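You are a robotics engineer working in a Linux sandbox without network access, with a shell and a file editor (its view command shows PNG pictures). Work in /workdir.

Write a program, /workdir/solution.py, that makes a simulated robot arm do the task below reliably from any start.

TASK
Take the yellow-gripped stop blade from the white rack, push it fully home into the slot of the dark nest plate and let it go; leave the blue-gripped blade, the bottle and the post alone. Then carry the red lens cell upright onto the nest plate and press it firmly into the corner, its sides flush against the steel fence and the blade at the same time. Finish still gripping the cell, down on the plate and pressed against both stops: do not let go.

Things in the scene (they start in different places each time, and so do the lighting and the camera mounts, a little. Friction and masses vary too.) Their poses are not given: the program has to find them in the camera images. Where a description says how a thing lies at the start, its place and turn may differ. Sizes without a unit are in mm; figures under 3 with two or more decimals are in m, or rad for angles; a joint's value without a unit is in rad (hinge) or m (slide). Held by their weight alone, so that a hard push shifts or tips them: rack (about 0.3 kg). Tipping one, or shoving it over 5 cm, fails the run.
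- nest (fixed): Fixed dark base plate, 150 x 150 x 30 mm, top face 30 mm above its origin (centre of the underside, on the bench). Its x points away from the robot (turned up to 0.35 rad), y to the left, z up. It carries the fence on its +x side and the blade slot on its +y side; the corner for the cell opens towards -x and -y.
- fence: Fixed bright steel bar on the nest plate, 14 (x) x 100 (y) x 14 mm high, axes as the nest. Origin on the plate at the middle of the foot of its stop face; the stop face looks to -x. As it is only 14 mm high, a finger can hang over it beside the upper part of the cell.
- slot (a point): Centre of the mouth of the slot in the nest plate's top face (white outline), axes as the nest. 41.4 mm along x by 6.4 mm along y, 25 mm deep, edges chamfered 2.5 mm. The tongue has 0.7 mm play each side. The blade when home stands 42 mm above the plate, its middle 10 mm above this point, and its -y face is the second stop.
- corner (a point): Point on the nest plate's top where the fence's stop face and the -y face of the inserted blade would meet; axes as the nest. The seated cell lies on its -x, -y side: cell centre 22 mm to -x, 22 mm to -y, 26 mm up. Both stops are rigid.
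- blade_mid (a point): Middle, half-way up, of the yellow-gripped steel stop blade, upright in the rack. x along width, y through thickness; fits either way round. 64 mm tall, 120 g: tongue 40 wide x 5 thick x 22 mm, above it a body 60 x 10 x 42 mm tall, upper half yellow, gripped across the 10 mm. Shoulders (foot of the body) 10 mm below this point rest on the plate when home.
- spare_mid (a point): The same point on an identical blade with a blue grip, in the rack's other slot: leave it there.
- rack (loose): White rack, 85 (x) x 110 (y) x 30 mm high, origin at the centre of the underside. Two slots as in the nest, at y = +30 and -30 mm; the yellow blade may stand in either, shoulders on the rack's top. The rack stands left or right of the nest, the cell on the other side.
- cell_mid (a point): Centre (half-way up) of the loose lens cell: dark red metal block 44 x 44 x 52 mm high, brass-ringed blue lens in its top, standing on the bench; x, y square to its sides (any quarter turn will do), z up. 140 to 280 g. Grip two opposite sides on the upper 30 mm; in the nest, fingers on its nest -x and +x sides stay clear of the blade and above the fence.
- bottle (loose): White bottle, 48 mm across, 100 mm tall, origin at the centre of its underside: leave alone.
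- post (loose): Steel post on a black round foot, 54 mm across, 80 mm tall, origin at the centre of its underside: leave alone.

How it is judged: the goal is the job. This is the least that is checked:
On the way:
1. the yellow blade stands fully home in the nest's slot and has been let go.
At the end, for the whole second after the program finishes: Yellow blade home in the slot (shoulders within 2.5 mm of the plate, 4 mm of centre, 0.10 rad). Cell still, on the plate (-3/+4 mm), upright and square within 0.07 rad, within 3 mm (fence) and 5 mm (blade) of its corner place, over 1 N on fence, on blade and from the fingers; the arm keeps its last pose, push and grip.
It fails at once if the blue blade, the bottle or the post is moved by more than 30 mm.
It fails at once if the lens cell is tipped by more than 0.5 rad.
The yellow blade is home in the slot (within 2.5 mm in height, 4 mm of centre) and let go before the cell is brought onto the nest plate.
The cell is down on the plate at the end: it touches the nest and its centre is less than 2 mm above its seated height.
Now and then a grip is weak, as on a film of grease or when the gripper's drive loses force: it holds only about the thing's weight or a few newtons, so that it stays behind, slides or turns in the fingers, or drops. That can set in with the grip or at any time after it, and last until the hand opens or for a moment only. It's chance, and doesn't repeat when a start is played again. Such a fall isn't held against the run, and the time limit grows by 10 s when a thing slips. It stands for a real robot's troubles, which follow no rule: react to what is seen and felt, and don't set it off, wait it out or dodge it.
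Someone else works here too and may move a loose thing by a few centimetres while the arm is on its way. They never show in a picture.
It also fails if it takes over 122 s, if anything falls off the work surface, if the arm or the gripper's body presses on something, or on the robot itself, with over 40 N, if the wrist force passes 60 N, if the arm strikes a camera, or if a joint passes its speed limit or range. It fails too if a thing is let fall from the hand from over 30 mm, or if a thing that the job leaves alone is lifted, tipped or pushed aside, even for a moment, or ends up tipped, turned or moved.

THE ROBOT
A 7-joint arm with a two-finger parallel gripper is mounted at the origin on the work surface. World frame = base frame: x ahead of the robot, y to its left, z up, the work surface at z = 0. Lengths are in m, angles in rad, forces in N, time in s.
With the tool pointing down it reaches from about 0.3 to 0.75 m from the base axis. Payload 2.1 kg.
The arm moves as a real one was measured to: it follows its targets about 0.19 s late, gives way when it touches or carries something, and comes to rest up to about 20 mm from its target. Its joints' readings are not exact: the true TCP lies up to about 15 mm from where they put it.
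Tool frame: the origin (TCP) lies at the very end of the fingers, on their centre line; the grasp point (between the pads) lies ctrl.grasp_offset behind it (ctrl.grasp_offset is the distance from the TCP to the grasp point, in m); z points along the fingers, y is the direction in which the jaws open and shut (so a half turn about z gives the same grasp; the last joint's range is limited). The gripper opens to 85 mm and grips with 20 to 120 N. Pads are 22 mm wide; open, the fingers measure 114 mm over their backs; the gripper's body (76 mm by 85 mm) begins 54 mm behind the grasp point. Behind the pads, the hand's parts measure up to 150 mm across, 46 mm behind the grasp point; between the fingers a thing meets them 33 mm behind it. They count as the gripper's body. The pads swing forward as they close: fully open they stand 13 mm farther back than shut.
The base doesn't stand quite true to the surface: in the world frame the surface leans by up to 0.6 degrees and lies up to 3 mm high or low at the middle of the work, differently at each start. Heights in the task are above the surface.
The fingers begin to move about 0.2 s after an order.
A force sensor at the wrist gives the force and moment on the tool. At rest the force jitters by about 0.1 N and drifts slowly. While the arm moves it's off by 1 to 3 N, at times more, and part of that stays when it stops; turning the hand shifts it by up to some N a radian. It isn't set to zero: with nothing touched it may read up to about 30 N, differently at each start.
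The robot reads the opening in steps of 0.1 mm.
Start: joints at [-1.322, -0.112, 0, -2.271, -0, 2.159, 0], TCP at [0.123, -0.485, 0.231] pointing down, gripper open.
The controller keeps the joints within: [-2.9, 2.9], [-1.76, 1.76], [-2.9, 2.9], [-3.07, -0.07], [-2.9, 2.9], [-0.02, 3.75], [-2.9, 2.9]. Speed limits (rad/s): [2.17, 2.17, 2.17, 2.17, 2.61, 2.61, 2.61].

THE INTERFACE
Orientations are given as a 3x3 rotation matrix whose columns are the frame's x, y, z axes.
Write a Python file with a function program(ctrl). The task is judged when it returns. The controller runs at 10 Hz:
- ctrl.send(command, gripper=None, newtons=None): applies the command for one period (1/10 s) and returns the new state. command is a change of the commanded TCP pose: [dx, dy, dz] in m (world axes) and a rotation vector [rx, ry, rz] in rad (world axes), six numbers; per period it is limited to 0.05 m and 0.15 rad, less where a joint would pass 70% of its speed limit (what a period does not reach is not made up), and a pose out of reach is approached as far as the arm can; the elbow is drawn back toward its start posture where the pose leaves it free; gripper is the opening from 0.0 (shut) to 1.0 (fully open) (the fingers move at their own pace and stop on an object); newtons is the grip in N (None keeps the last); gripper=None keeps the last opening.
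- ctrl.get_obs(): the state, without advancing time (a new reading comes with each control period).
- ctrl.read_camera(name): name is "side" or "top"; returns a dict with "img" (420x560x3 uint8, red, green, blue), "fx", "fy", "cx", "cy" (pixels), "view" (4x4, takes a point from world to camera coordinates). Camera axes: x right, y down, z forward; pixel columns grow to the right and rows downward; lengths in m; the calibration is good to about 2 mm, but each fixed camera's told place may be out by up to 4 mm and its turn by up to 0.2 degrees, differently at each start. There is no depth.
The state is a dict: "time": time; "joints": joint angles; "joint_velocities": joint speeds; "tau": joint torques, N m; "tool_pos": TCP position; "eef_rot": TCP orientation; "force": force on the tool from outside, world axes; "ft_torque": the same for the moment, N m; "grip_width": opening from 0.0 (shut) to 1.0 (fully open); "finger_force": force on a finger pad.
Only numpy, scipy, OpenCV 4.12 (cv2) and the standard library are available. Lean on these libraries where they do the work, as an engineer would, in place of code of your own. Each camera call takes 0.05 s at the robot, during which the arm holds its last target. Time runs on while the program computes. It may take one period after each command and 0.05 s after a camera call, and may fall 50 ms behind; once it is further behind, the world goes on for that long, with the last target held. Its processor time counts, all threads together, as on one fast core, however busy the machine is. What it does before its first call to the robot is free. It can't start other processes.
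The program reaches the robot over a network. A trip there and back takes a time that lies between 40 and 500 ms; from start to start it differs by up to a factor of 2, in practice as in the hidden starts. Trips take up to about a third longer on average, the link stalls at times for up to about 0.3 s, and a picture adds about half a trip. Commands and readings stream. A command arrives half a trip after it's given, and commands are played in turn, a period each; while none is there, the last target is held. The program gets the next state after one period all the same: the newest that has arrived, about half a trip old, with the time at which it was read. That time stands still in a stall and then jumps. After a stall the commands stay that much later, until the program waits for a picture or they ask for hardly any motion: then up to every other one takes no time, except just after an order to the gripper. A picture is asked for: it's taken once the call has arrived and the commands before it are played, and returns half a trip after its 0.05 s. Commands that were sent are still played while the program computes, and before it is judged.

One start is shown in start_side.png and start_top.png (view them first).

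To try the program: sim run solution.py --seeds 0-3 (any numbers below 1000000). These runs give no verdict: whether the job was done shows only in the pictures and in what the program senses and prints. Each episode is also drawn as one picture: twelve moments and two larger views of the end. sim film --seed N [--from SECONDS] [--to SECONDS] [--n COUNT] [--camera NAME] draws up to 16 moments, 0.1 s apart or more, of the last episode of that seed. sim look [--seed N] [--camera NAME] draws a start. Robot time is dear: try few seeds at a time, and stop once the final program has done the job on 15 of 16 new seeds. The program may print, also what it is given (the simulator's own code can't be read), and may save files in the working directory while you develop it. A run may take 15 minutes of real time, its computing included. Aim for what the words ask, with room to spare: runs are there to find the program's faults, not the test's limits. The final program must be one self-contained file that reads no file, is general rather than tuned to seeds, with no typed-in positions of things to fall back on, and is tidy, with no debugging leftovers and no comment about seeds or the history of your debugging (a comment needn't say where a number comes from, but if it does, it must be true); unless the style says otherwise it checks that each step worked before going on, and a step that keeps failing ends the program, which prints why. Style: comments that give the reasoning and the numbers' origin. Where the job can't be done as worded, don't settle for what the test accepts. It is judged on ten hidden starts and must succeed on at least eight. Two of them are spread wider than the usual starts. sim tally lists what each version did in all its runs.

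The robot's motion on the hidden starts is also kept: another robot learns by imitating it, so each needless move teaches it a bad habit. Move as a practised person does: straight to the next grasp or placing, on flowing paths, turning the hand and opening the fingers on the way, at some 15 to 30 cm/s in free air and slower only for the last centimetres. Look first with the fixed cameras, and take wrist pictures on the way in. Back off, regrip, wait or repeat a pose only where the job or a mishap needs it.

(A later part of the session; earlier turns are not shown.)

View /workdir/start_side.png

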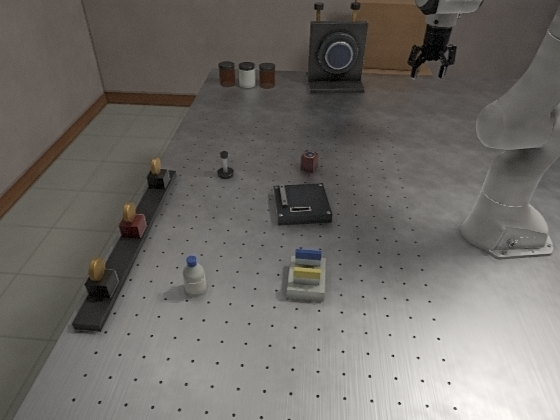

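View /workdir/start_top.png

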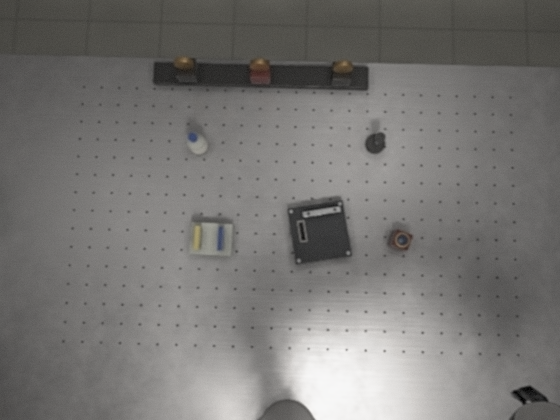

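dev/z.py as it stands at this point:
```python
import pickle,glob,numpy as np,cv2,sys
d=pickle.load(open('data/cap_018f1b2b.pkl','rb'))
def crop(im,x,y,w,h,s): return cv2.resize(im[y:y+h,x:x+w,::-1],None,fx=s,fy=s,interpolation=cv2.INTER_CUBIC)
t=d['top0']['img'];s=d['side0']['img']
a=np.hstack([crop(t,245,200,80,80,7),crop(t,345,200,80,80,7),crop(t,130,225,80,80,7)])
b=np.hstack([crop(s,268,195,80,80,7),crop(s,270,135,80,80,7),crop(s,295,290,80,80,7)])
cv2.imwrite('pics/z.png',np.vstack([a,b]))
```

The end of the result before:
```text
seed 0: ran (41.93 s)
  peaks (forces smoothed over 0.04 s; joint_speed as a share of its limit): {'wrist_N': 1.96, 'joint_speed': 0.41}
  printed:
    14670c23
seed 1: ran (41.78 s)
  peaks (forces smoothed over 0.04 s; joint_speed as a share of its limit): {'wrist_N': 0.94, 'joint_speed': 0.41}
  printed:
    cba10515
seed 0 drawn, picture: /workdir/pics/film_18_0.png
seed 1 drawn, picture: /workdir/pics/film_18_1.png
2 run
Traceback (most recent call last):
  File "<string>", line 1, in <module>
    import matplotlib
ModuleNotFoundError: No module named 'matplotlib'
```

```bash
cd /workdir; cat > dev/u.py <<'E'
import pickle,glob,numpy as np,cv2,sys
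from scipy.spatial.transform import Rotation as Ro
np.set_printoptions(precision=2,suppress=True,linewidth=200)
def proj(c,P):
    q=np.asarray(P)@c['view'][:3,:3].T+c['view'][:3,3]; return np.stack([c['fx']*q[...,0]/q[...,2]+c['cx'],c['fy']*q[...,1]/q[...,2]+c['cy']],-1)
def crop(im,c,w,h,s):
    M=np.array([[s,0,w*s/2-c[0]*s],[0,s,h*s/2-c[1]*s]]);return cv2.warpAffine(np.ascontiguousarray(im[...,::-1]),M,(int(w*s),int(h*s)),flags=cv2.INTER_CUBIC)
def grid(ims,n):
    ims=list(ims)
    while len(ims)%n: ims.append(np.zeros_like(ims[0]))
    return np.vstack([np.hstack(ims[i:i+n]) for i in range(0,len(ims),n)])
def plot(panels,fn,W=1800,H=230):
    out=[]
    cols=[(0,0,220),(0,150,0),(220,0,0),(0,140,255),(200,0,200),(150,150,0),(0,0,0)]
    t0=min(p[1].min() for p in panels);t1=max(p[1].max() for p in panels)
    for name,t,Y in panels:
        Y=np.asarray(Y,float).reshape(len(t),-1);im=np.full((H,W,3),255,np.uint8)
        lo,hi=np.nanmin(Y),np.nanmax(Y);hi+=1e-9
        X=lambda t:60+(t-t0)/(t1-t0)*(W-70);F=lambda y:H-15-(y-lo)/(hi-lo)*(H-30)
        st=10**np.floor(np.log10((hi-lo)/2));st*=(1 if (hi-lo)/st<10 else 2)
        for v in np.arange(np.ceil(lo/st)*st,hi,st):
            cv2.line(im,(60,int(F(v))),(W,int(F(v))),(220,220,220) if abs(v)>1e-9 else (120,120,120));cv2.putText(im,'%.4g'%round(v,6),(2,int(F(v))+4),0,.4,(0,0,0))
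        for v in np.arange(np.ceil(t0),t1,1):
            cv2.line(im,(int(X(v)),0),(int(X(v)),H-12),(230,230,230));cv2.putText(im,'%d'%v,(int(X(v))-5,H-2),0,.35,(0,0,0))
        for k in range(Y.shape[1]):
            cv2.polylines(im,[np.int32(np.c_[X(t),F(Y[:,k])]*8)],False,cols[k%7],1,cv2.LINE_AA,3)
        cv2.putText(im,name,(70,14),0,.5,(0,0,0));out.append(im)
    cv2.imwrite(fn,np.vstack(out))
E
cat > dev/a1.py <<'E'
from u import *
P=[];ims=[];tops=[]
for f in sorted(glob.glob('data/e1_*')):
    log,pics=pickle.load(open(f,'rb'))
    c=np.array([l[0] for l in log]);p=np.array([l[3]['tool_pos'] for l in log]);t=np.arange(len(log))*.1
    r=np.array([Ro.from_matrix(l[3]['eef_rot']@l[1].T).as_rotvec() for l in log])
    P+=[('err mm',t,np.clip((p-c)*1e3,-25,25)),('rot',t,np.clip(r,-.08,.08)),('F',t,np.array([l[3]['force']-log[0][3]['force'] for l in log]))]
    i=slice(68,235);P+=[('ramp',t[i],np.c_[c[i]-c[68],p[i]-p[68]]*1e3)]
    print(np.diff([l[3]['time'] for l in log])[:60])
    for a,b,o,n in pics:
        ims.append(crop(a['img'],proj(a,o['tool_pos']+[0,0,.05]),100,110,4));tops.append(crop(b['img'],proj(b,o['tool_pos']+[0,0,.05]),133.3,146.7,3))
        for im,cam,s in((ims[-1],a,4),(tops[-1],b,3)):
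            q=(proj(cam,o['tool_pos'])-proj(cam,o['tool_pos']+[0,0,.05]))*s+[200,220];cv2.circle(im,tuple(np.int32(q)),3,(0,0,255))
plot(P,'pics/p.png',H=200)
cv2.imwrite('pics/z.png',grid(ims,5));cv2.imwrite('pics/z2.png',grid(tops,5))
E
python3 dev/a1.py
```

View /workdir/pics/p.png

View /workdir/pics/z.png

View /workdir/pics/z2.png

```text
[0.08 0.13 0.09 0.07 0.1  0.07 0.16 0.1  0.11 0.07 0.08 0.13 0.07 0.09 0.13 0.07 0.1  0.13 0.12 0.1  0.05 0.1  0.14 0.1  0.08 0.12 0.04 0.15 0.06 0.1  0.13 0.1  0.09 0.05 0.17 0.05 0.14 0.07 1.14
 0.12 0.1  0.09 0.12 0.05 0.16 0.1  0.08 0.12 0.1  0.08 0.1  0.11 0.1  0.06 0.14 0.11 0.08 0.11 0.11 0.1 ]
[0.12 0.09 0.1  0.12 0.02 0.15 0.12 0.12 0.06 0.08 0.16 0.1  0.08 0.12 0.09 0.11 0.08 0.09 0.11 0.07 0.15 0.1  0.08 0.09 0.1  0.13 0.1  0.11 0.06 0.08 0.07 0.18 0.11 0.11 0.08 0.12 0.1  0.1  1.02
 0.08 0.12 0.09 0.08 0.1  0.11 0.12 0.1  0.08 0.1  0.11 0.11 0.08 0.11 0.11 0.1  0.08 0.12 0.08 0.12 0.09]
```

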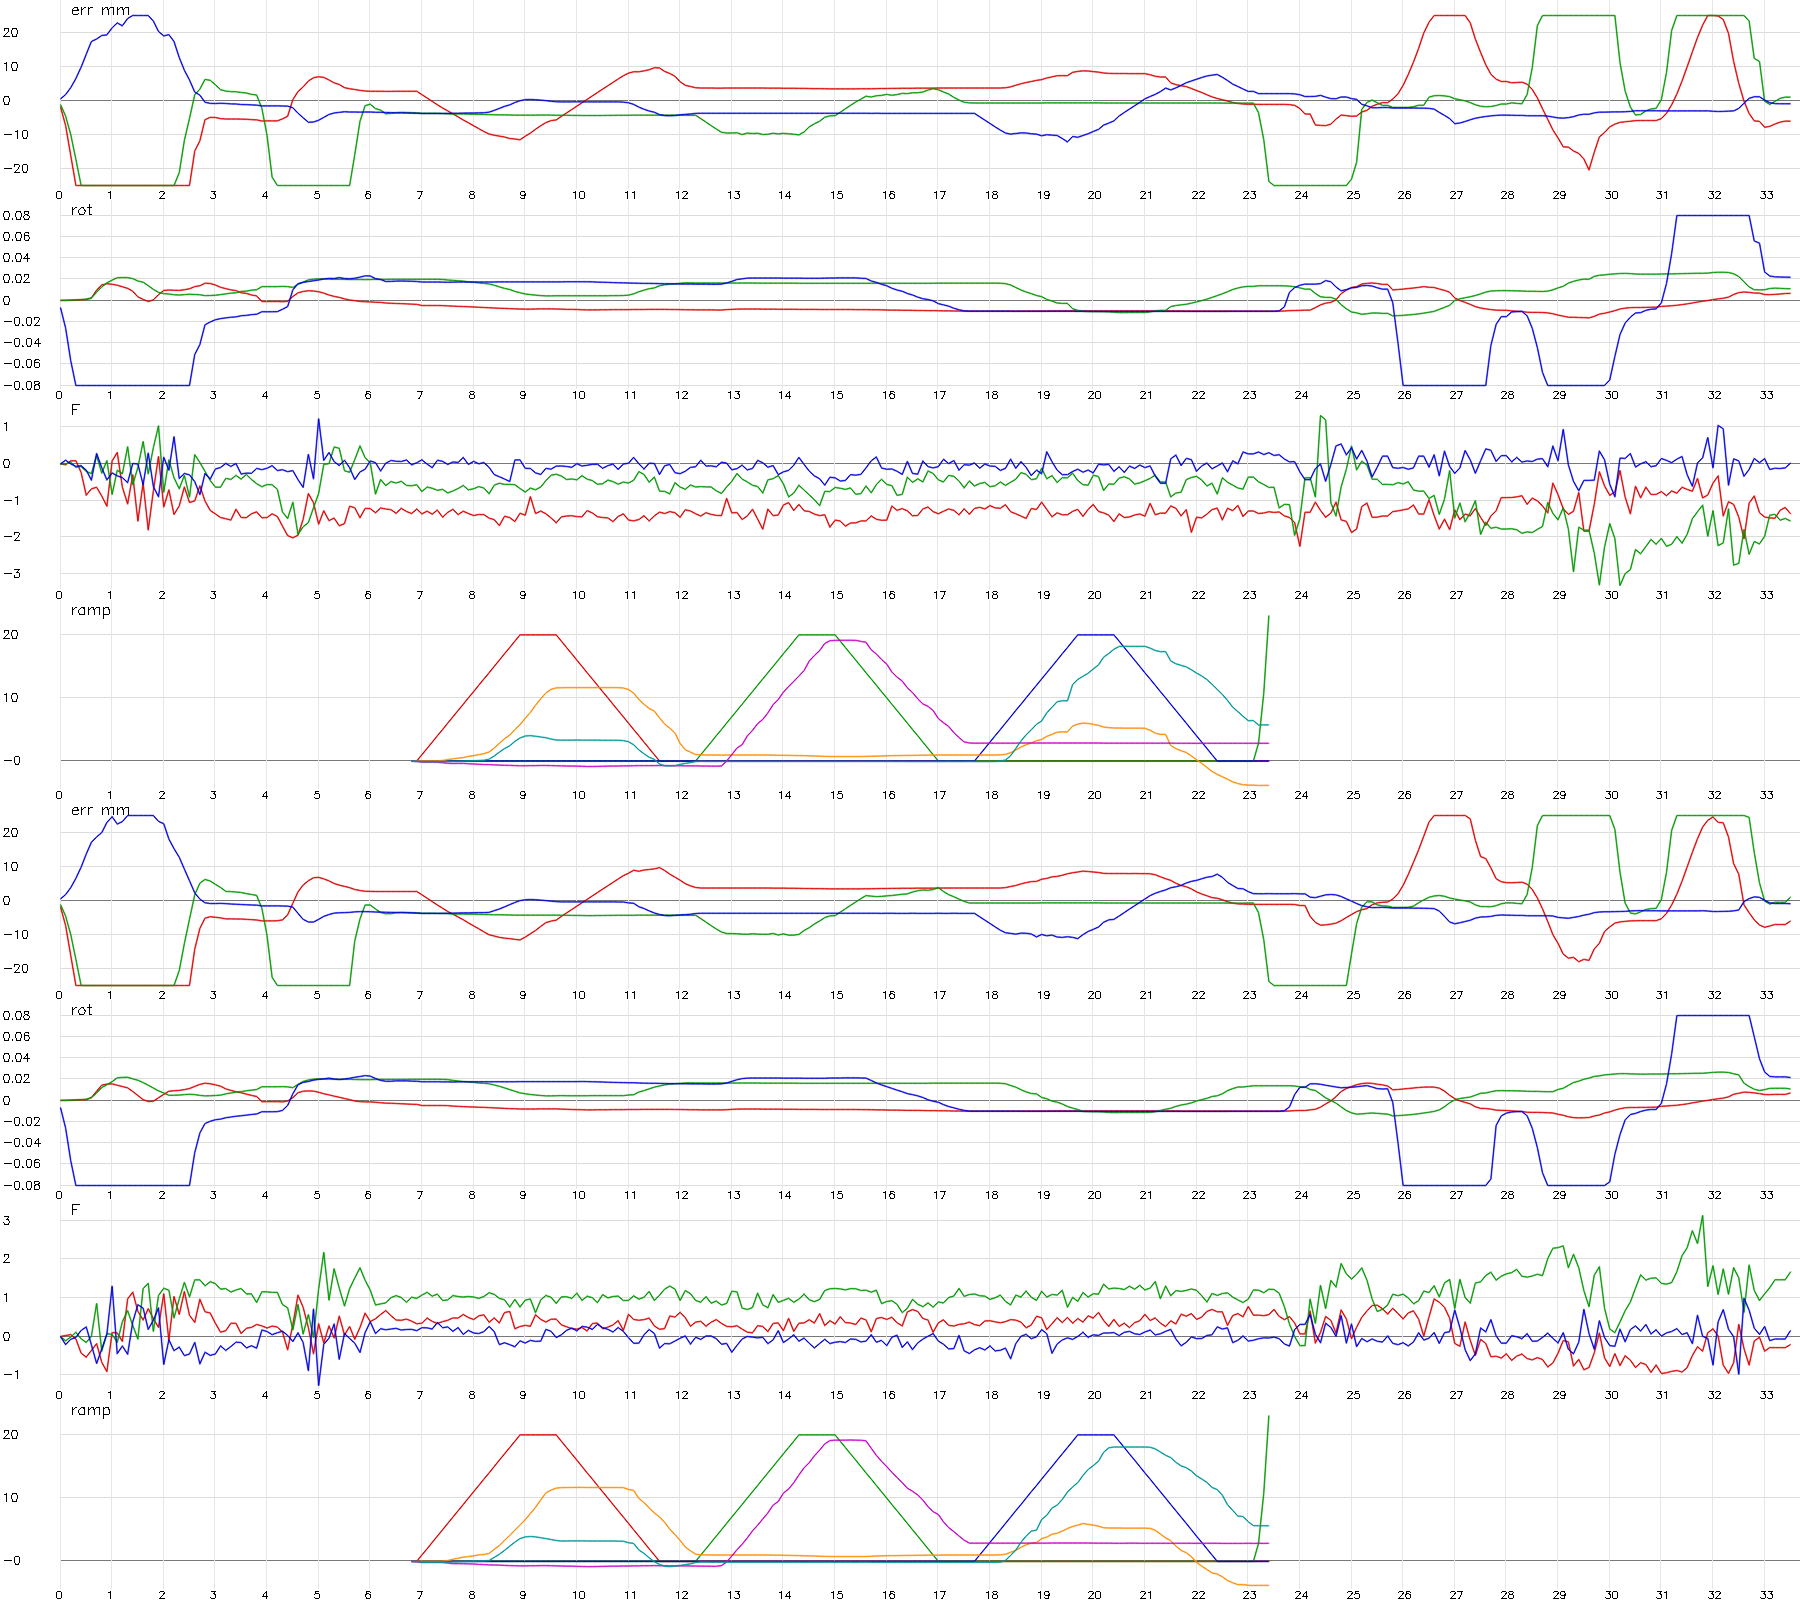

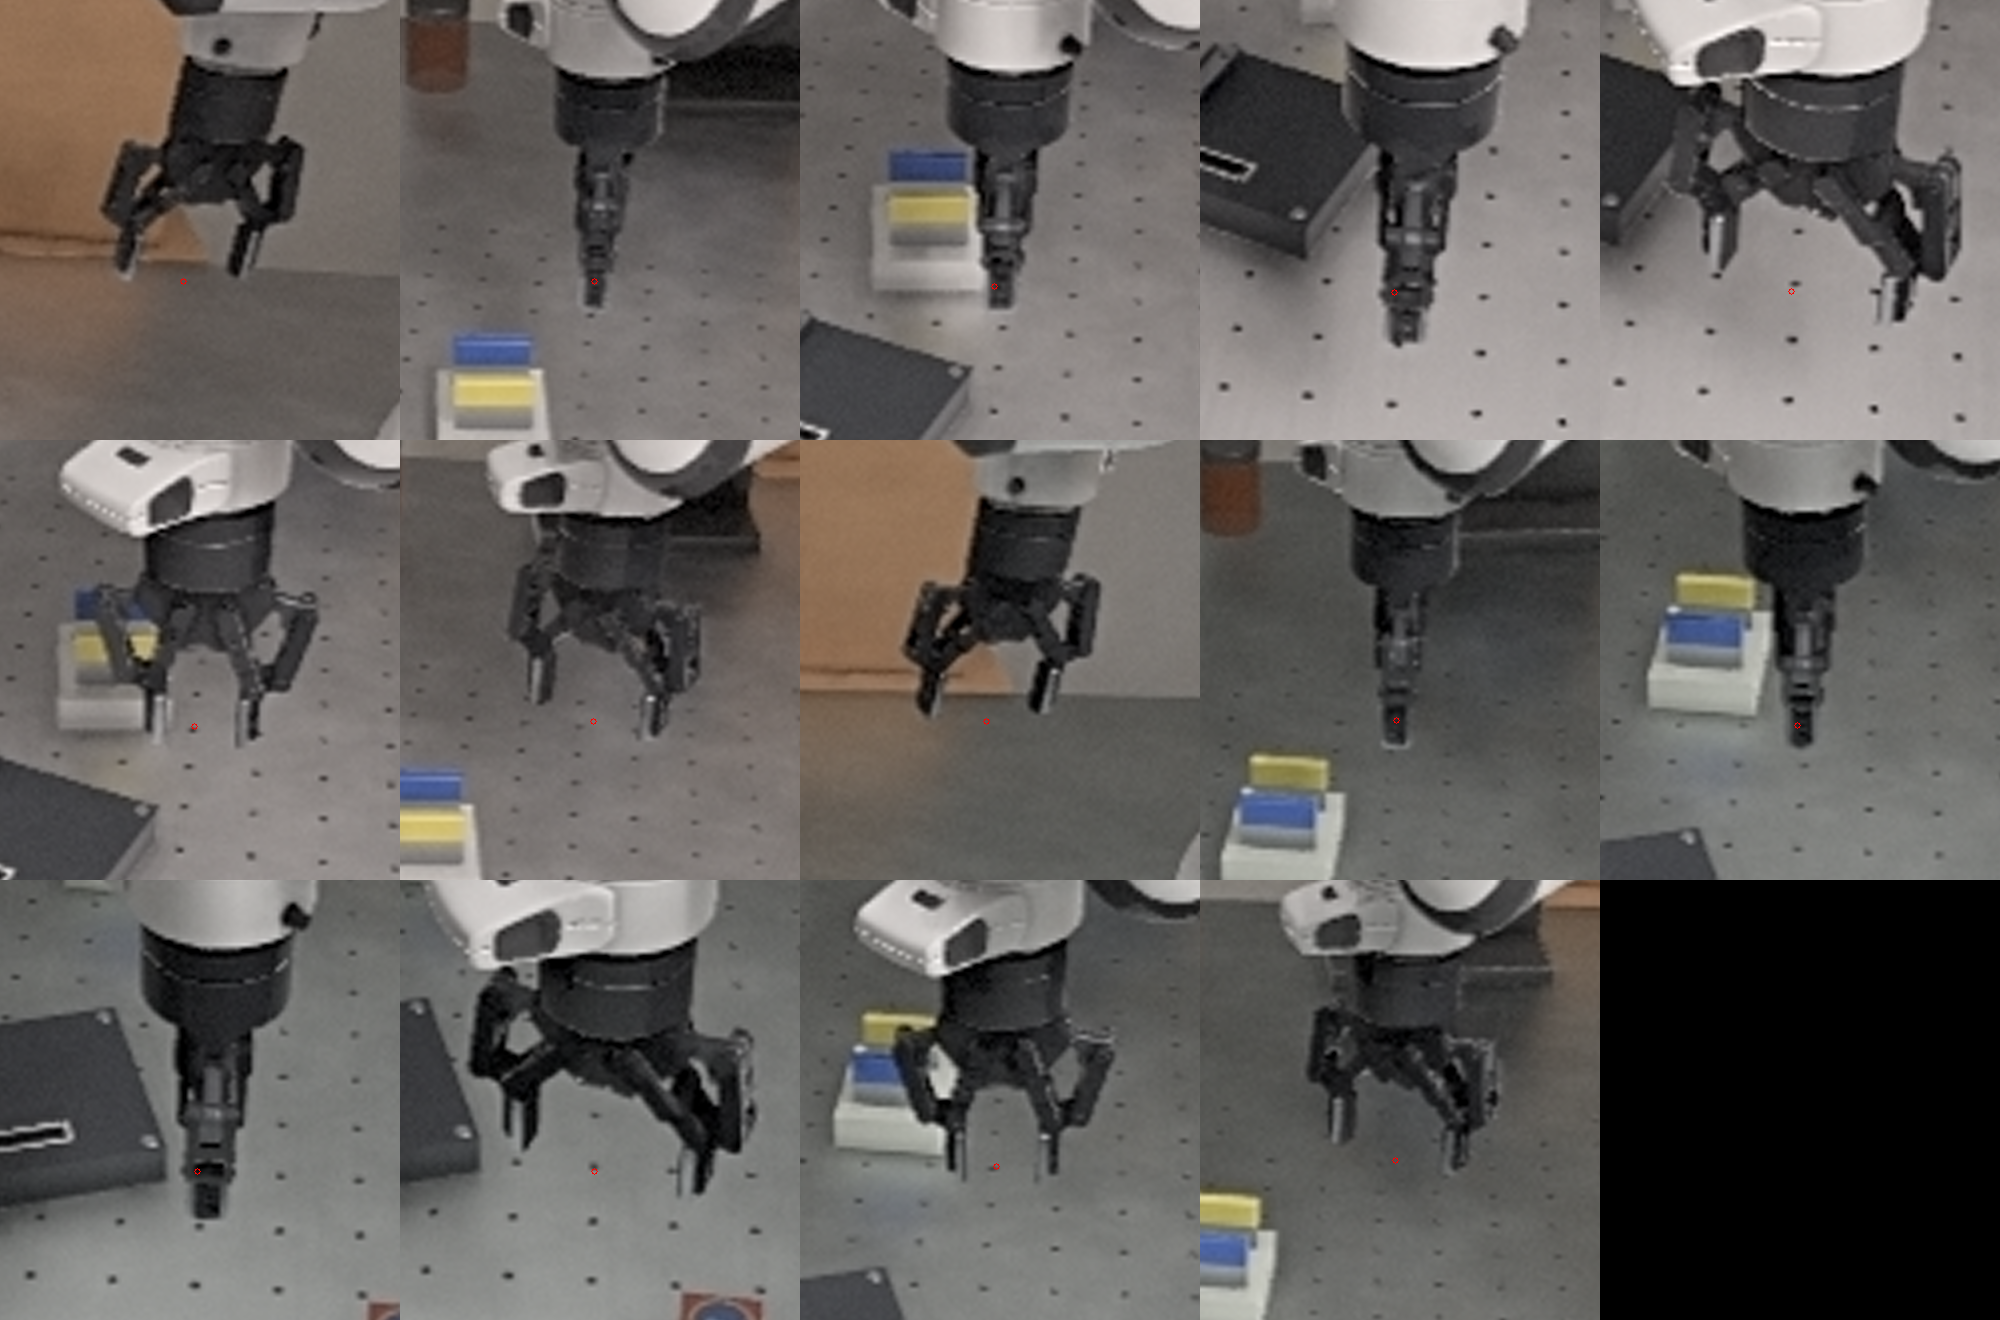

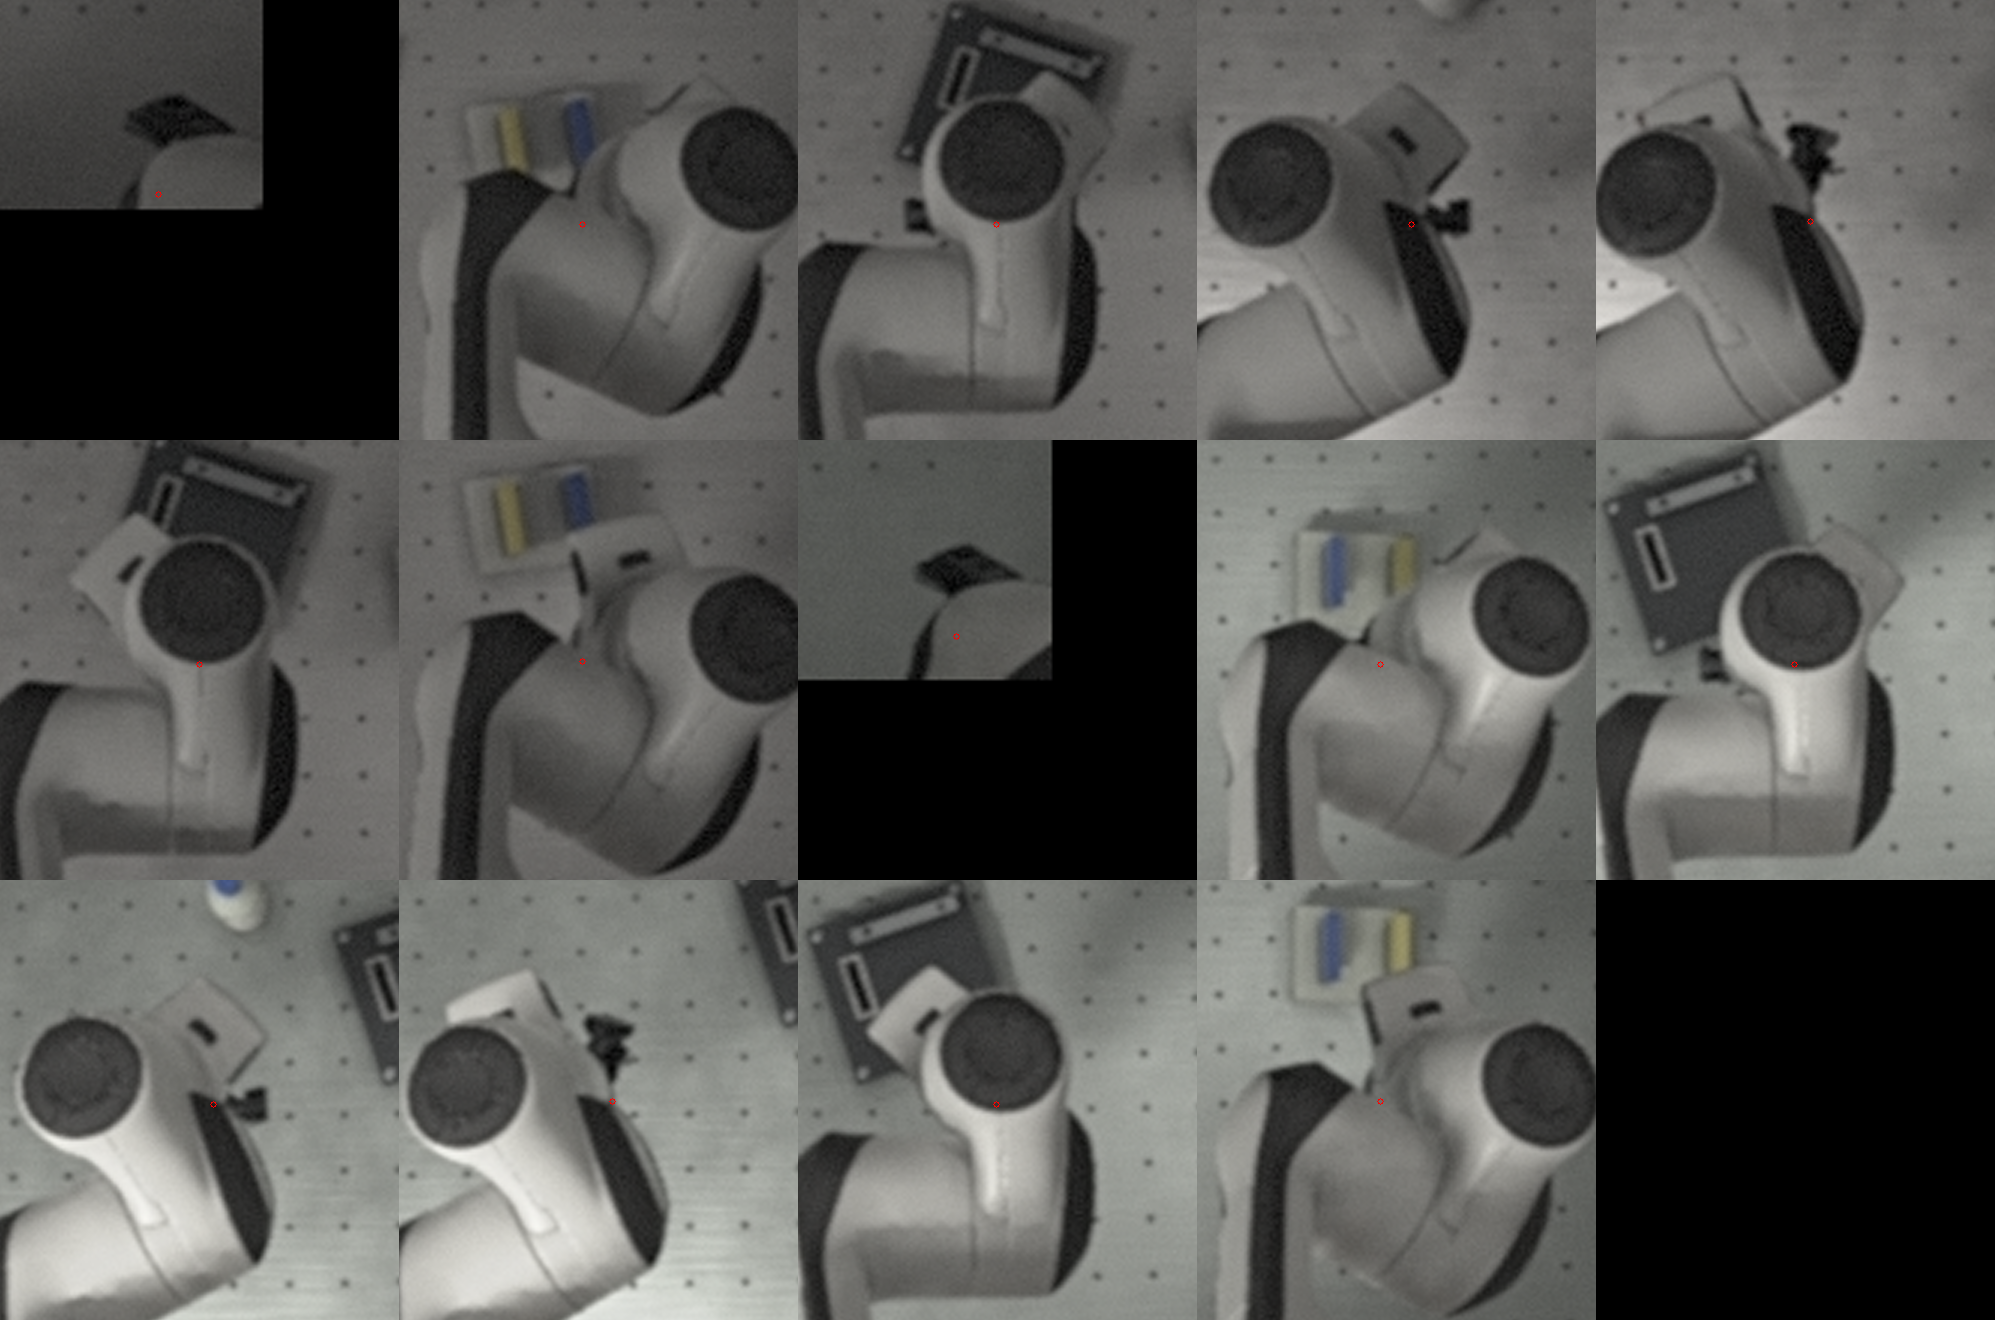

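```bash
cd /workdir; cat > dev/kin.py <<'E'
import numpy as np
from scipy.spatial.transform import Rotation as Ro
DH=[(0,.333,0),(0,0,-np.pi/2),(0,.316,np.pi/2),(.0825,0,np.pi/2),(-.0825,.384,-np.pi/2),(0,0,np.pi/2),(.088,0,np.pi/2)]
Q0=np.array([-1.322,-0.112,0,-2.271,0,2.159,0])
L=0.107+0.1558
def frames(q):
    T=np.eye(4);out=[]
    for (a,d,al),t in zip(DH,q):
        c,s,ca,sa=np.cos(t),np.sin(t),np.cos(al),np.sin(al)
        T=T@np.array([[c,-s,0,a],[s*ca,c*ca,-sa,-d*sa],[s*sa,c*sa,ca,d*ca],[0,0,0,1]]);out.append(T)
    return np.array(out)
def fk(q,L=L):
    F=frames(q);R=F[6,:3,:3];p=F[6,:3,3]+L*R[:,2]
    z=F[:,:3,2];J=np.vstack([np.cross(z,p-F[:,:3,3]).T,z.T]);return p,R,J
E
cat > dev/a2.py <<'E'
from u import *
from kin import *
np.set_printoptions(precision=5)
f=sorted(glob.glob('data/e1_*'))[0]
log,pics=pickle.load(open(f,'rb'))
for l in log[::50]:
    o=l[3];p,R,J=fk(o['joints'],0);print(R.T@(o['tool_pos']-p),Ro.from_matrix(R.T@o['eef_rot']).as_rotvec(),o['joints'])
print(fk(Q0)[:2])
t=np.arange(len(log))*.1
q=np.array([l[3]['joints'] for l in log])
plot([('q',t,q-Q0),('q35',t,q[:,[2,4]]),('qd',t,np.array([l[3]['joint_velocities'] for l in log])),('tau',t,np.array([l[3]['tau']-log[60][3]['tau'] for l in log])),('g',t,np.array([[l[3]['grip_width'],l[2] or np.nan][:1] for l in log]))],'pics/p.png')
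E
python3 dev/a2.py
```

View /workdir/pics/p.png

```text
[-0.     -0.      0.2804] [ 0. -0. -0.] [-1.322   -0.10304  0.      -2.27012 -0.       2.15912  0.     ]
[ 0.     -0.      0.2804] [0. 0. 0.] [-0.46751  0.12343  0.19034 -2.2565  -0.02998  2.3557  -0.2761 ]
[-0.     -0.      0.2804] [ 0.  0. -0.] [-0.07193  0.06809  0.06666 -2.31611 -0.01906  2.37967 -0.00916]
[ 0.     -0.      0.2804] [ 0. -0. -0.] [ 0.00374  0.05307  0.03015 -2.34301 -0.01413  2.37967  0.02301]
[ 0.     -0.      0.2804] [ 0.  0. -0.] [ 0.00557  0.02368 -0.00335 -2.34301 -0.01414  2.37708  0.02263]
[-0.     -0.      0.2804] [ 0. -0.  0.] [ 0.26959  0.13662  0.15887 -2.22806 -0.02157  2.37777  0.43046]
[ 0.     -0.      0.2804] [ 0.  0. -0.] [ 0.20598  0.03184 -0.12669 -2.36728 -0.00564  2.37314 -1.41187]
(array([ 0.1231 , -0.48451,  0.24901]), array([[ 0.24624, -0.96921, -0.     ],
       [-0.96921, -0.24624,  0.     ],
       [-0.     ,  0.     , -1.     ]]))
```

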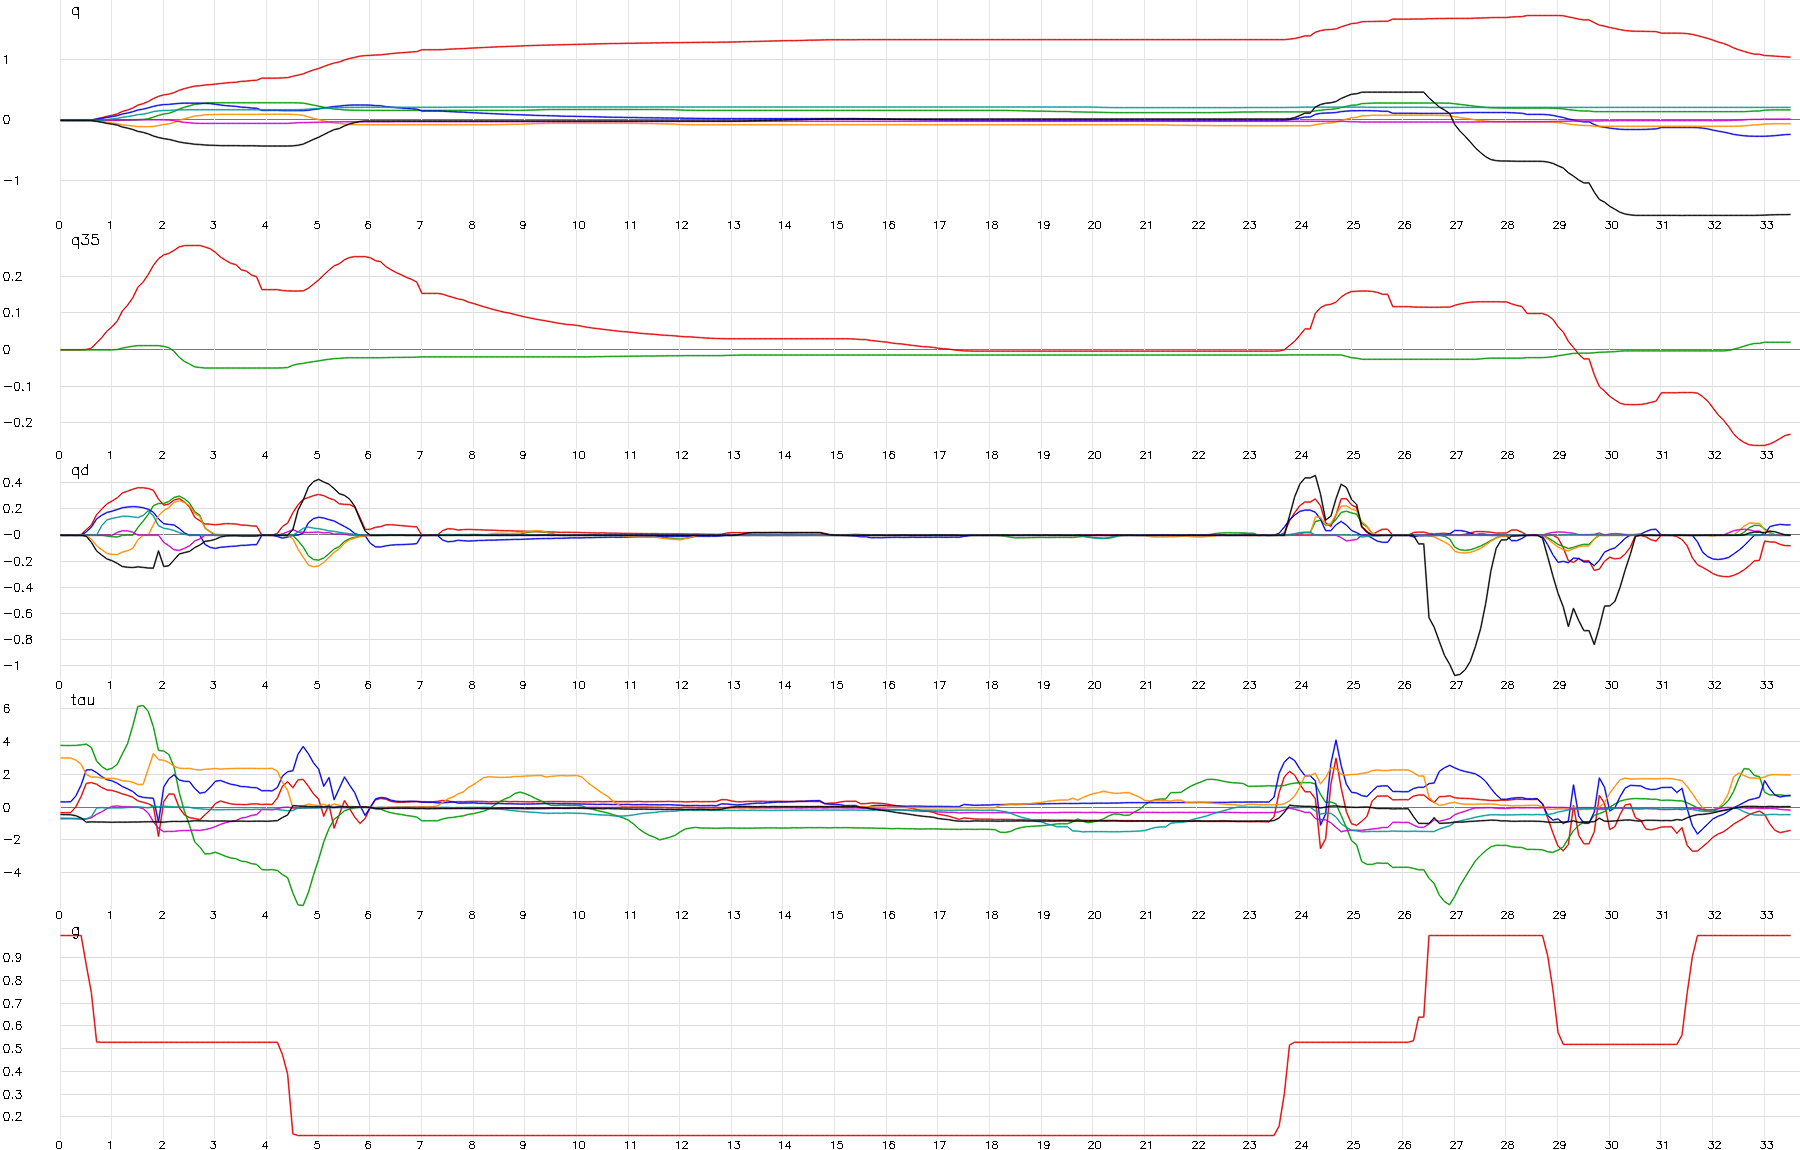

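```bash
cd /workdir; sed -i 's/^L=.*/L=0.2804/' dev/kin.py; cat > dev/a3.py <<'E'
from u import *
from kin import *
from scipy.optimize import least_squares
np.set_printoptions(precision=4)
def qcmd(log,k,o0):
    p0,R0,_=fk(Q0);q=Q0.copy();out=[]
    for l in log:
        pt=l[0]-o0['tool_pos']+p0;Rt=l[1]@o0['eef_rot'].T@R0
        # increments are applied in world axes
        for it in range(3):
            p,R,J=fk(q);e=np.r_[pt-p,Ro.from_matrix(Rt@R.T).as_rotvec()];Ji=np.linalg.pinv(J)
            dq=Ji@e
            if it==0: dq+=(np.eye(7)-Ji@J)@(k*(Q0-q))
            q=q+dq
        out.append(q)
    return np.array(out)
f=sorted(glob.glob('data/e1_*'))[0]
log,pics=pickle.load(open(f,'rb'))
q=np.array([l[3]['joints'] for l in log]);t=np.arange(len(log))*.1
qd=np.array([l[3]['joint_velocities'] for l in log]);tau=np.array([l[3]['tau'] for l in log])
rest=[p[3] for p in pics[1:]]
for w in ([0,0,1,0,0,0,0],[0,1,1,1,1,1,0],[0,1,1,1,1,1,1]):
  for k in(.05,.06,.07,.08):
    qc=qcmd(log,k*np.array(w),pics[0][2]);print(w,k,np.array([qc[n-1,2]-p[2]['joints'][2] for n,p in zip(rest,pics[1:])]),qc[[100,120,150,230],2]-q[[104,124,154,230],2])
qc=qcmd(log,.07*np.array([0,0,1,0,0,0,0]),pics[0][2])
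e=qc[:-4]-q[4:]
plot([('j%d e, qd'%(j+1),t[4:],np.clip(np.c_[e[:,j],qd[4:,j]*.2,(tau[4:,j]-tau[60,j])/100],-.04,.04)) for j in range(7)],'pics/p.png')
E
python3 dev/a3.py
```

View /workdir/pics/p.png

```text
[0, 0, 1, 0, 0, 0, 0] 0.05 [ 0.0494  0.0686  0.0201  0.0317  0.0235 -0.0226] [0.0438 0.0282 0.0126 0.0054]
[0, 0, 1, 0, 0, 0, 0] 0.06 [ 0.0234  0.0306  0.0075  0.0115  0.0194 -0.0046] [ 0.0141  0.006  -0.0014  0.0034]
[0, 0, 1, 0, 0, 0, 0] 0.07 [ 0.0005  0.0002 -0.0033 -0.0049  0.0189  0.0134] [-0.0066 -0.008  -0.0094  0.0028]
[0, 0, 1, 0, 0, 0, 0] 0.08 [-0.0196 -0.0243 -0.0131 -0.0184  0.0209  0.0305] [-0.0211 -0.017  -0.0141  0.0027]
[0, 1, 1, 1, 1, 1, 0] 0.05 [ 0.039   0.062   0.0149  0.0265  0.021  -0.0224] [0.0397 0.0255 0.0113 0.0053]
[0, 1, 1, 1, 1, 1, 0] 0.06 [ 0.0126  0.0248  0.0019  0.0066  0.0173 -0.0039] [ 0.0109  0.0041 -0.0022  0.0033]
[0, 1, 1, 1, 1, 1, 0] 0.07 [-0.0103 -0.0049 -0.0093 -0.0095  0.0173  0.0145] [-0.009  -0.0094 -0.0099  0.0028]
[0, 1, 1, 1, 1, 1, 0] 0.08 [-0.0303 -0.0286 -0.0193 -0.0227  0.0197  0.0319] [-0.0229 -0.0179 -0.0144  0.0027]
[0, 1, 1, 1, 1, 1, 1] 0.05 [ 0.0645  0.0794 -0.01    0.0217  0.0294  0.0116] [0.0474 0.0301 0.0132 0.0055]
[0, 1, 1, 1, 1, 1, 1] 0.06 [ 0.0421  0.0422 -0.0269  0.0035  0.0285  0.0353] [ 0.0174  0.0076 -0.0011  0.0034]
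[0, 1, 1, 1, 1, 1, 1] 0.07 [ 0.0228  0.0122 -0.0415 -0.0104  0.031   0.0581] [-0.0036 -0.0067 -0.0093  0.0028]
[0, 1, 1, 1, 1, 1, 1] 0.08 [ 0.0062 -0.0123 -0.0547 -0.0212  0.0355  0.0793] [-0.0185 -0.0159 -0.0142  0.0027]
```

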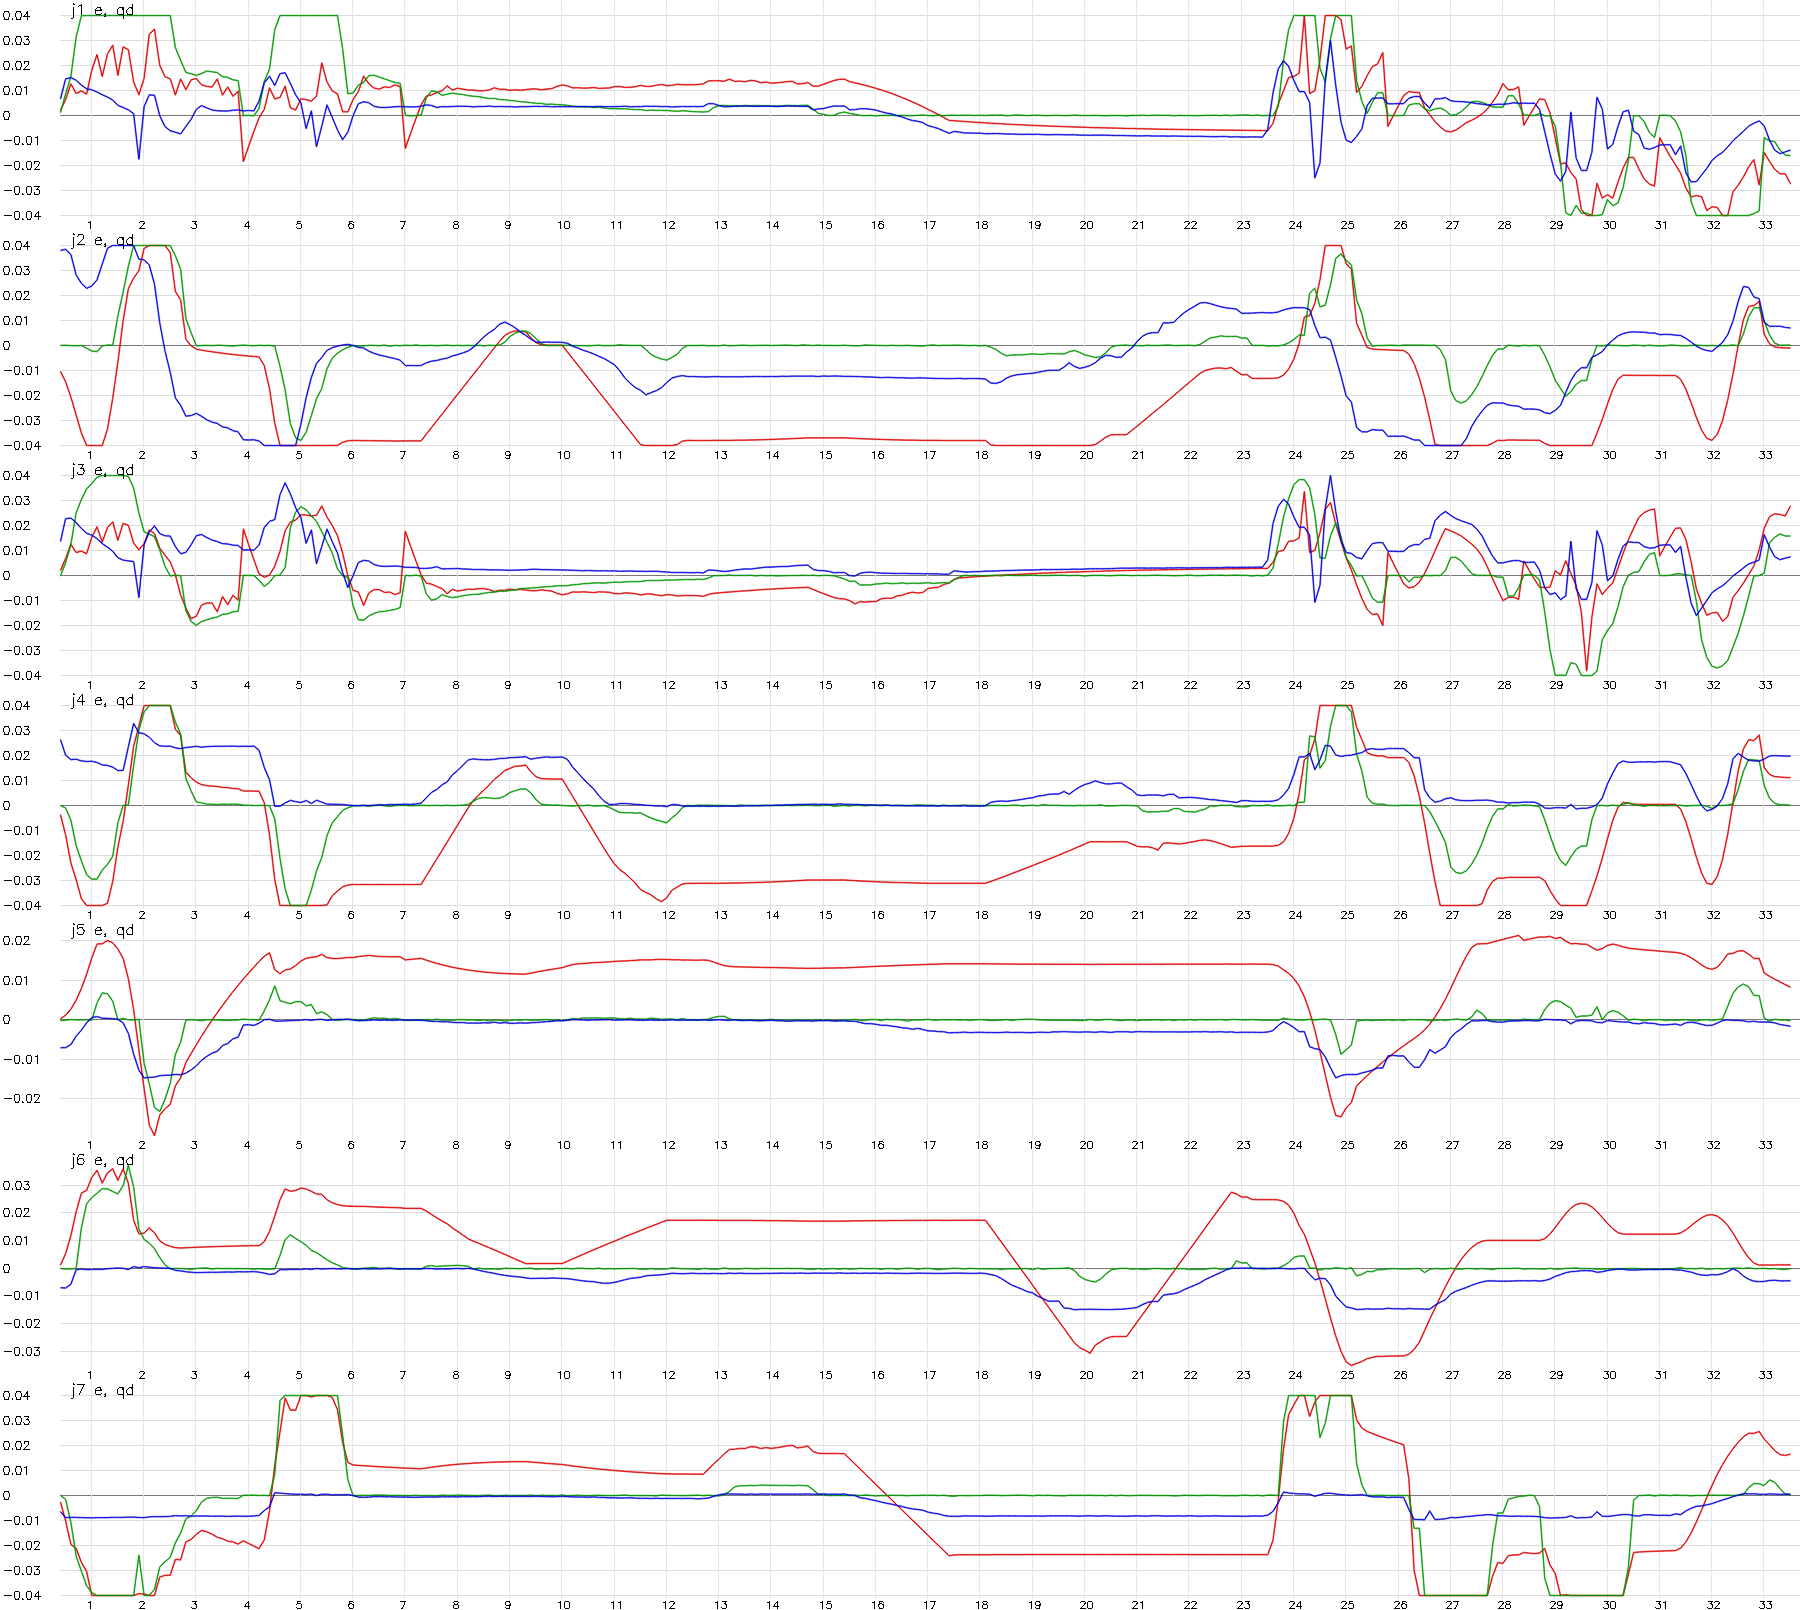

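```bash
cd /workdir; cat > dev/a4.py <<'E'
from u import *
from kin import *
np.set_printoptions(precision=3)
exec(open('dev/a3.py').read().split("f=sorted")[0].split("np.set_printoptions(precision=4)")[1])
def grav(q):
    F=frames(q);Y=np.zeros((7,7,3))
    for i in range(7):
        for j in range(i+1):
            Y[j,i]=np.cross(F[j,:3,2],F[i,:3,:3].T)[:,2]
    return Y.reshape(7,21)
for Lk in (0.107,0.2804,0.2):
 for kk in (.06,.065,.07):
  A=[];B=[];V=[];QQ=[]
  for f in sorted(glob.glob('data/e1_*')):
    log,pics=pickle.load(open(f,'rb'))
    qc=qcmd(log,kk*np.array([0,0,1,0,0,0,0]),pics[0][2])
    S=[(qc[i-2]*.5+qc[i-3]*.5,log[i][3]) for i in range(75,232)]+[(qc[p[3]-1] if p[3] else Q0,p[2]) for p in pics for _ in range(8)]
    for c,o in S:
        q=o['joints'];e=c-q;J=fk(q,Lk)[2]
        A.append(np.c_[np.diag(e),J[:3].T@J[:3]@e,J[3:].T@J[3:]@e,-np.diag(o['joint_velocities']),np.eye(7),grav(q)]);B.append(o['tau']);V.append(o['joint_velocities'])
  A=np.array(A);B=np.array(B)
  x=np.linalg.lstsq(A.reshape(-1,A.shape[2]),B.ravel(),rcond=1e-6)[0]
  print(Lk,kk,(A@x-B).std(0),'Kq',x[:7],'Kx',x[7:9],'D',x[9:16],x[16:23])
E
python3 dev/a4.py
```

```text
0.107 0.06 [0.448 0.177 0.282 0.141 0.099 0.082 0.042] Kq [ 0.701 41.07   4.244 35.211 19.652 24.154 16.648] Kx [177.329   5.493] D [-19.027  10.192  -8.198  13.156 -23.817  -3.131   2.548] [   0.045 -632.669   -0.117  619.052    1.6    624.171    0.009]
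0.107 0.065 [0.393 0.179 0.225 0.138 0.068 0.084 0.029] Kq [38.435 42.079 27.411 35.92  27.231 23.919 14.625] Kx [166.11    8.515] D [ -9.185   9.827  -2.206  12.821 -14.968  -3.171   2.682] [   0.141 -548.53    -0.148  535.468    1.124  541.369   -0.006]
0.107 0.07 [0.221 0.162 0.158 0.132 0.051 0.078 0.025] Kq [56.455 40.359 42.989 36.242 35.176 23.114 14.449] Kx [166.39    8.875] D [ 11.175   8.751   9.792  13.224 -14.88   -2.875   2.921] [   0.044 -369.542   -0.107  360.402    0.93   371.027   -0.004]
0.2804 0.06 [0.459 0.172 0.276 0.139 0.104 0.074 0.056] Kq [ 1.097 50.446  5.025 32.571 20.285 27.803 19.645] Kx [131.478   1.269] D [-19.077  10.052  -9.302  12.968 -28.433   5.732   2.829] [  -0.048 -772.246   -0.212  759.258    1.776  756.678    0.038]
0.2804 0.065 [0.402 0.173 0.222 0.138 0.072 0.072 0.04 ] Kq [39.536 50.844 27.231 33.306 27.088 27.349 17.355] Kx [125.255   4.703] D [ -8.871   9.858  -3.128  12.8   -18.619   5.301   3.012] [   0.054 -673.588   -0.234  661.168    1.274  660.546    0.021]
0.2804 0.07 [0.226 0.158 0.159 0.135 0.058 0.069 0.035] Kq [58.051 49.201 41.263 33.623 34.053 26.555 17.085] Kx [125.701   5.218] D [ 11.955   8.843   8.358  13.231 -17.98    5.587   3.298] [  -0.045 -501.493   -0.193  492.655    1.081  496.656    0.022]
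0.2 0.06 [0.453 0.173 0.281 0.137 0.097 0.063 0.049] Kq [ 0.984 46.67   4.322 32.981 19.819 26.515 18.153] Kx [158.37    3.373] D [-18.822  10.834  -8.746  13.479 -24.722   2.842   2.693] [  -0.015 -705.756   -0.179  693.255    1.612  696.542    0.024]
0.2 0.065 [0.397 0.175 0.225 0.134 0.066 0.063 0.034] Kq [39.015 47.301 27.128 33.763 26.862 26.131 15.987] Kx [149.66    6.614] D [ -8.801  10.53   -2.722  13.211 -15.414   2.486   2.851] [   0.085 -613.959   -0.205  601.944    1.13   606.493    0.007]
0.2 0.07 [0.224 0.158 0.16  0.13  0.051 0.058 0.03 ] Kq [57.217 45.619 42.178 34.082 34.243 25.331 15.782] Kx [150.098   7.027] D [ 11.78    9.489   9.054  13.635 -15.044   2.782   3.116] [  -0.012 -437.403   -0.165  429.162    0.941  438.407    0.009]
```

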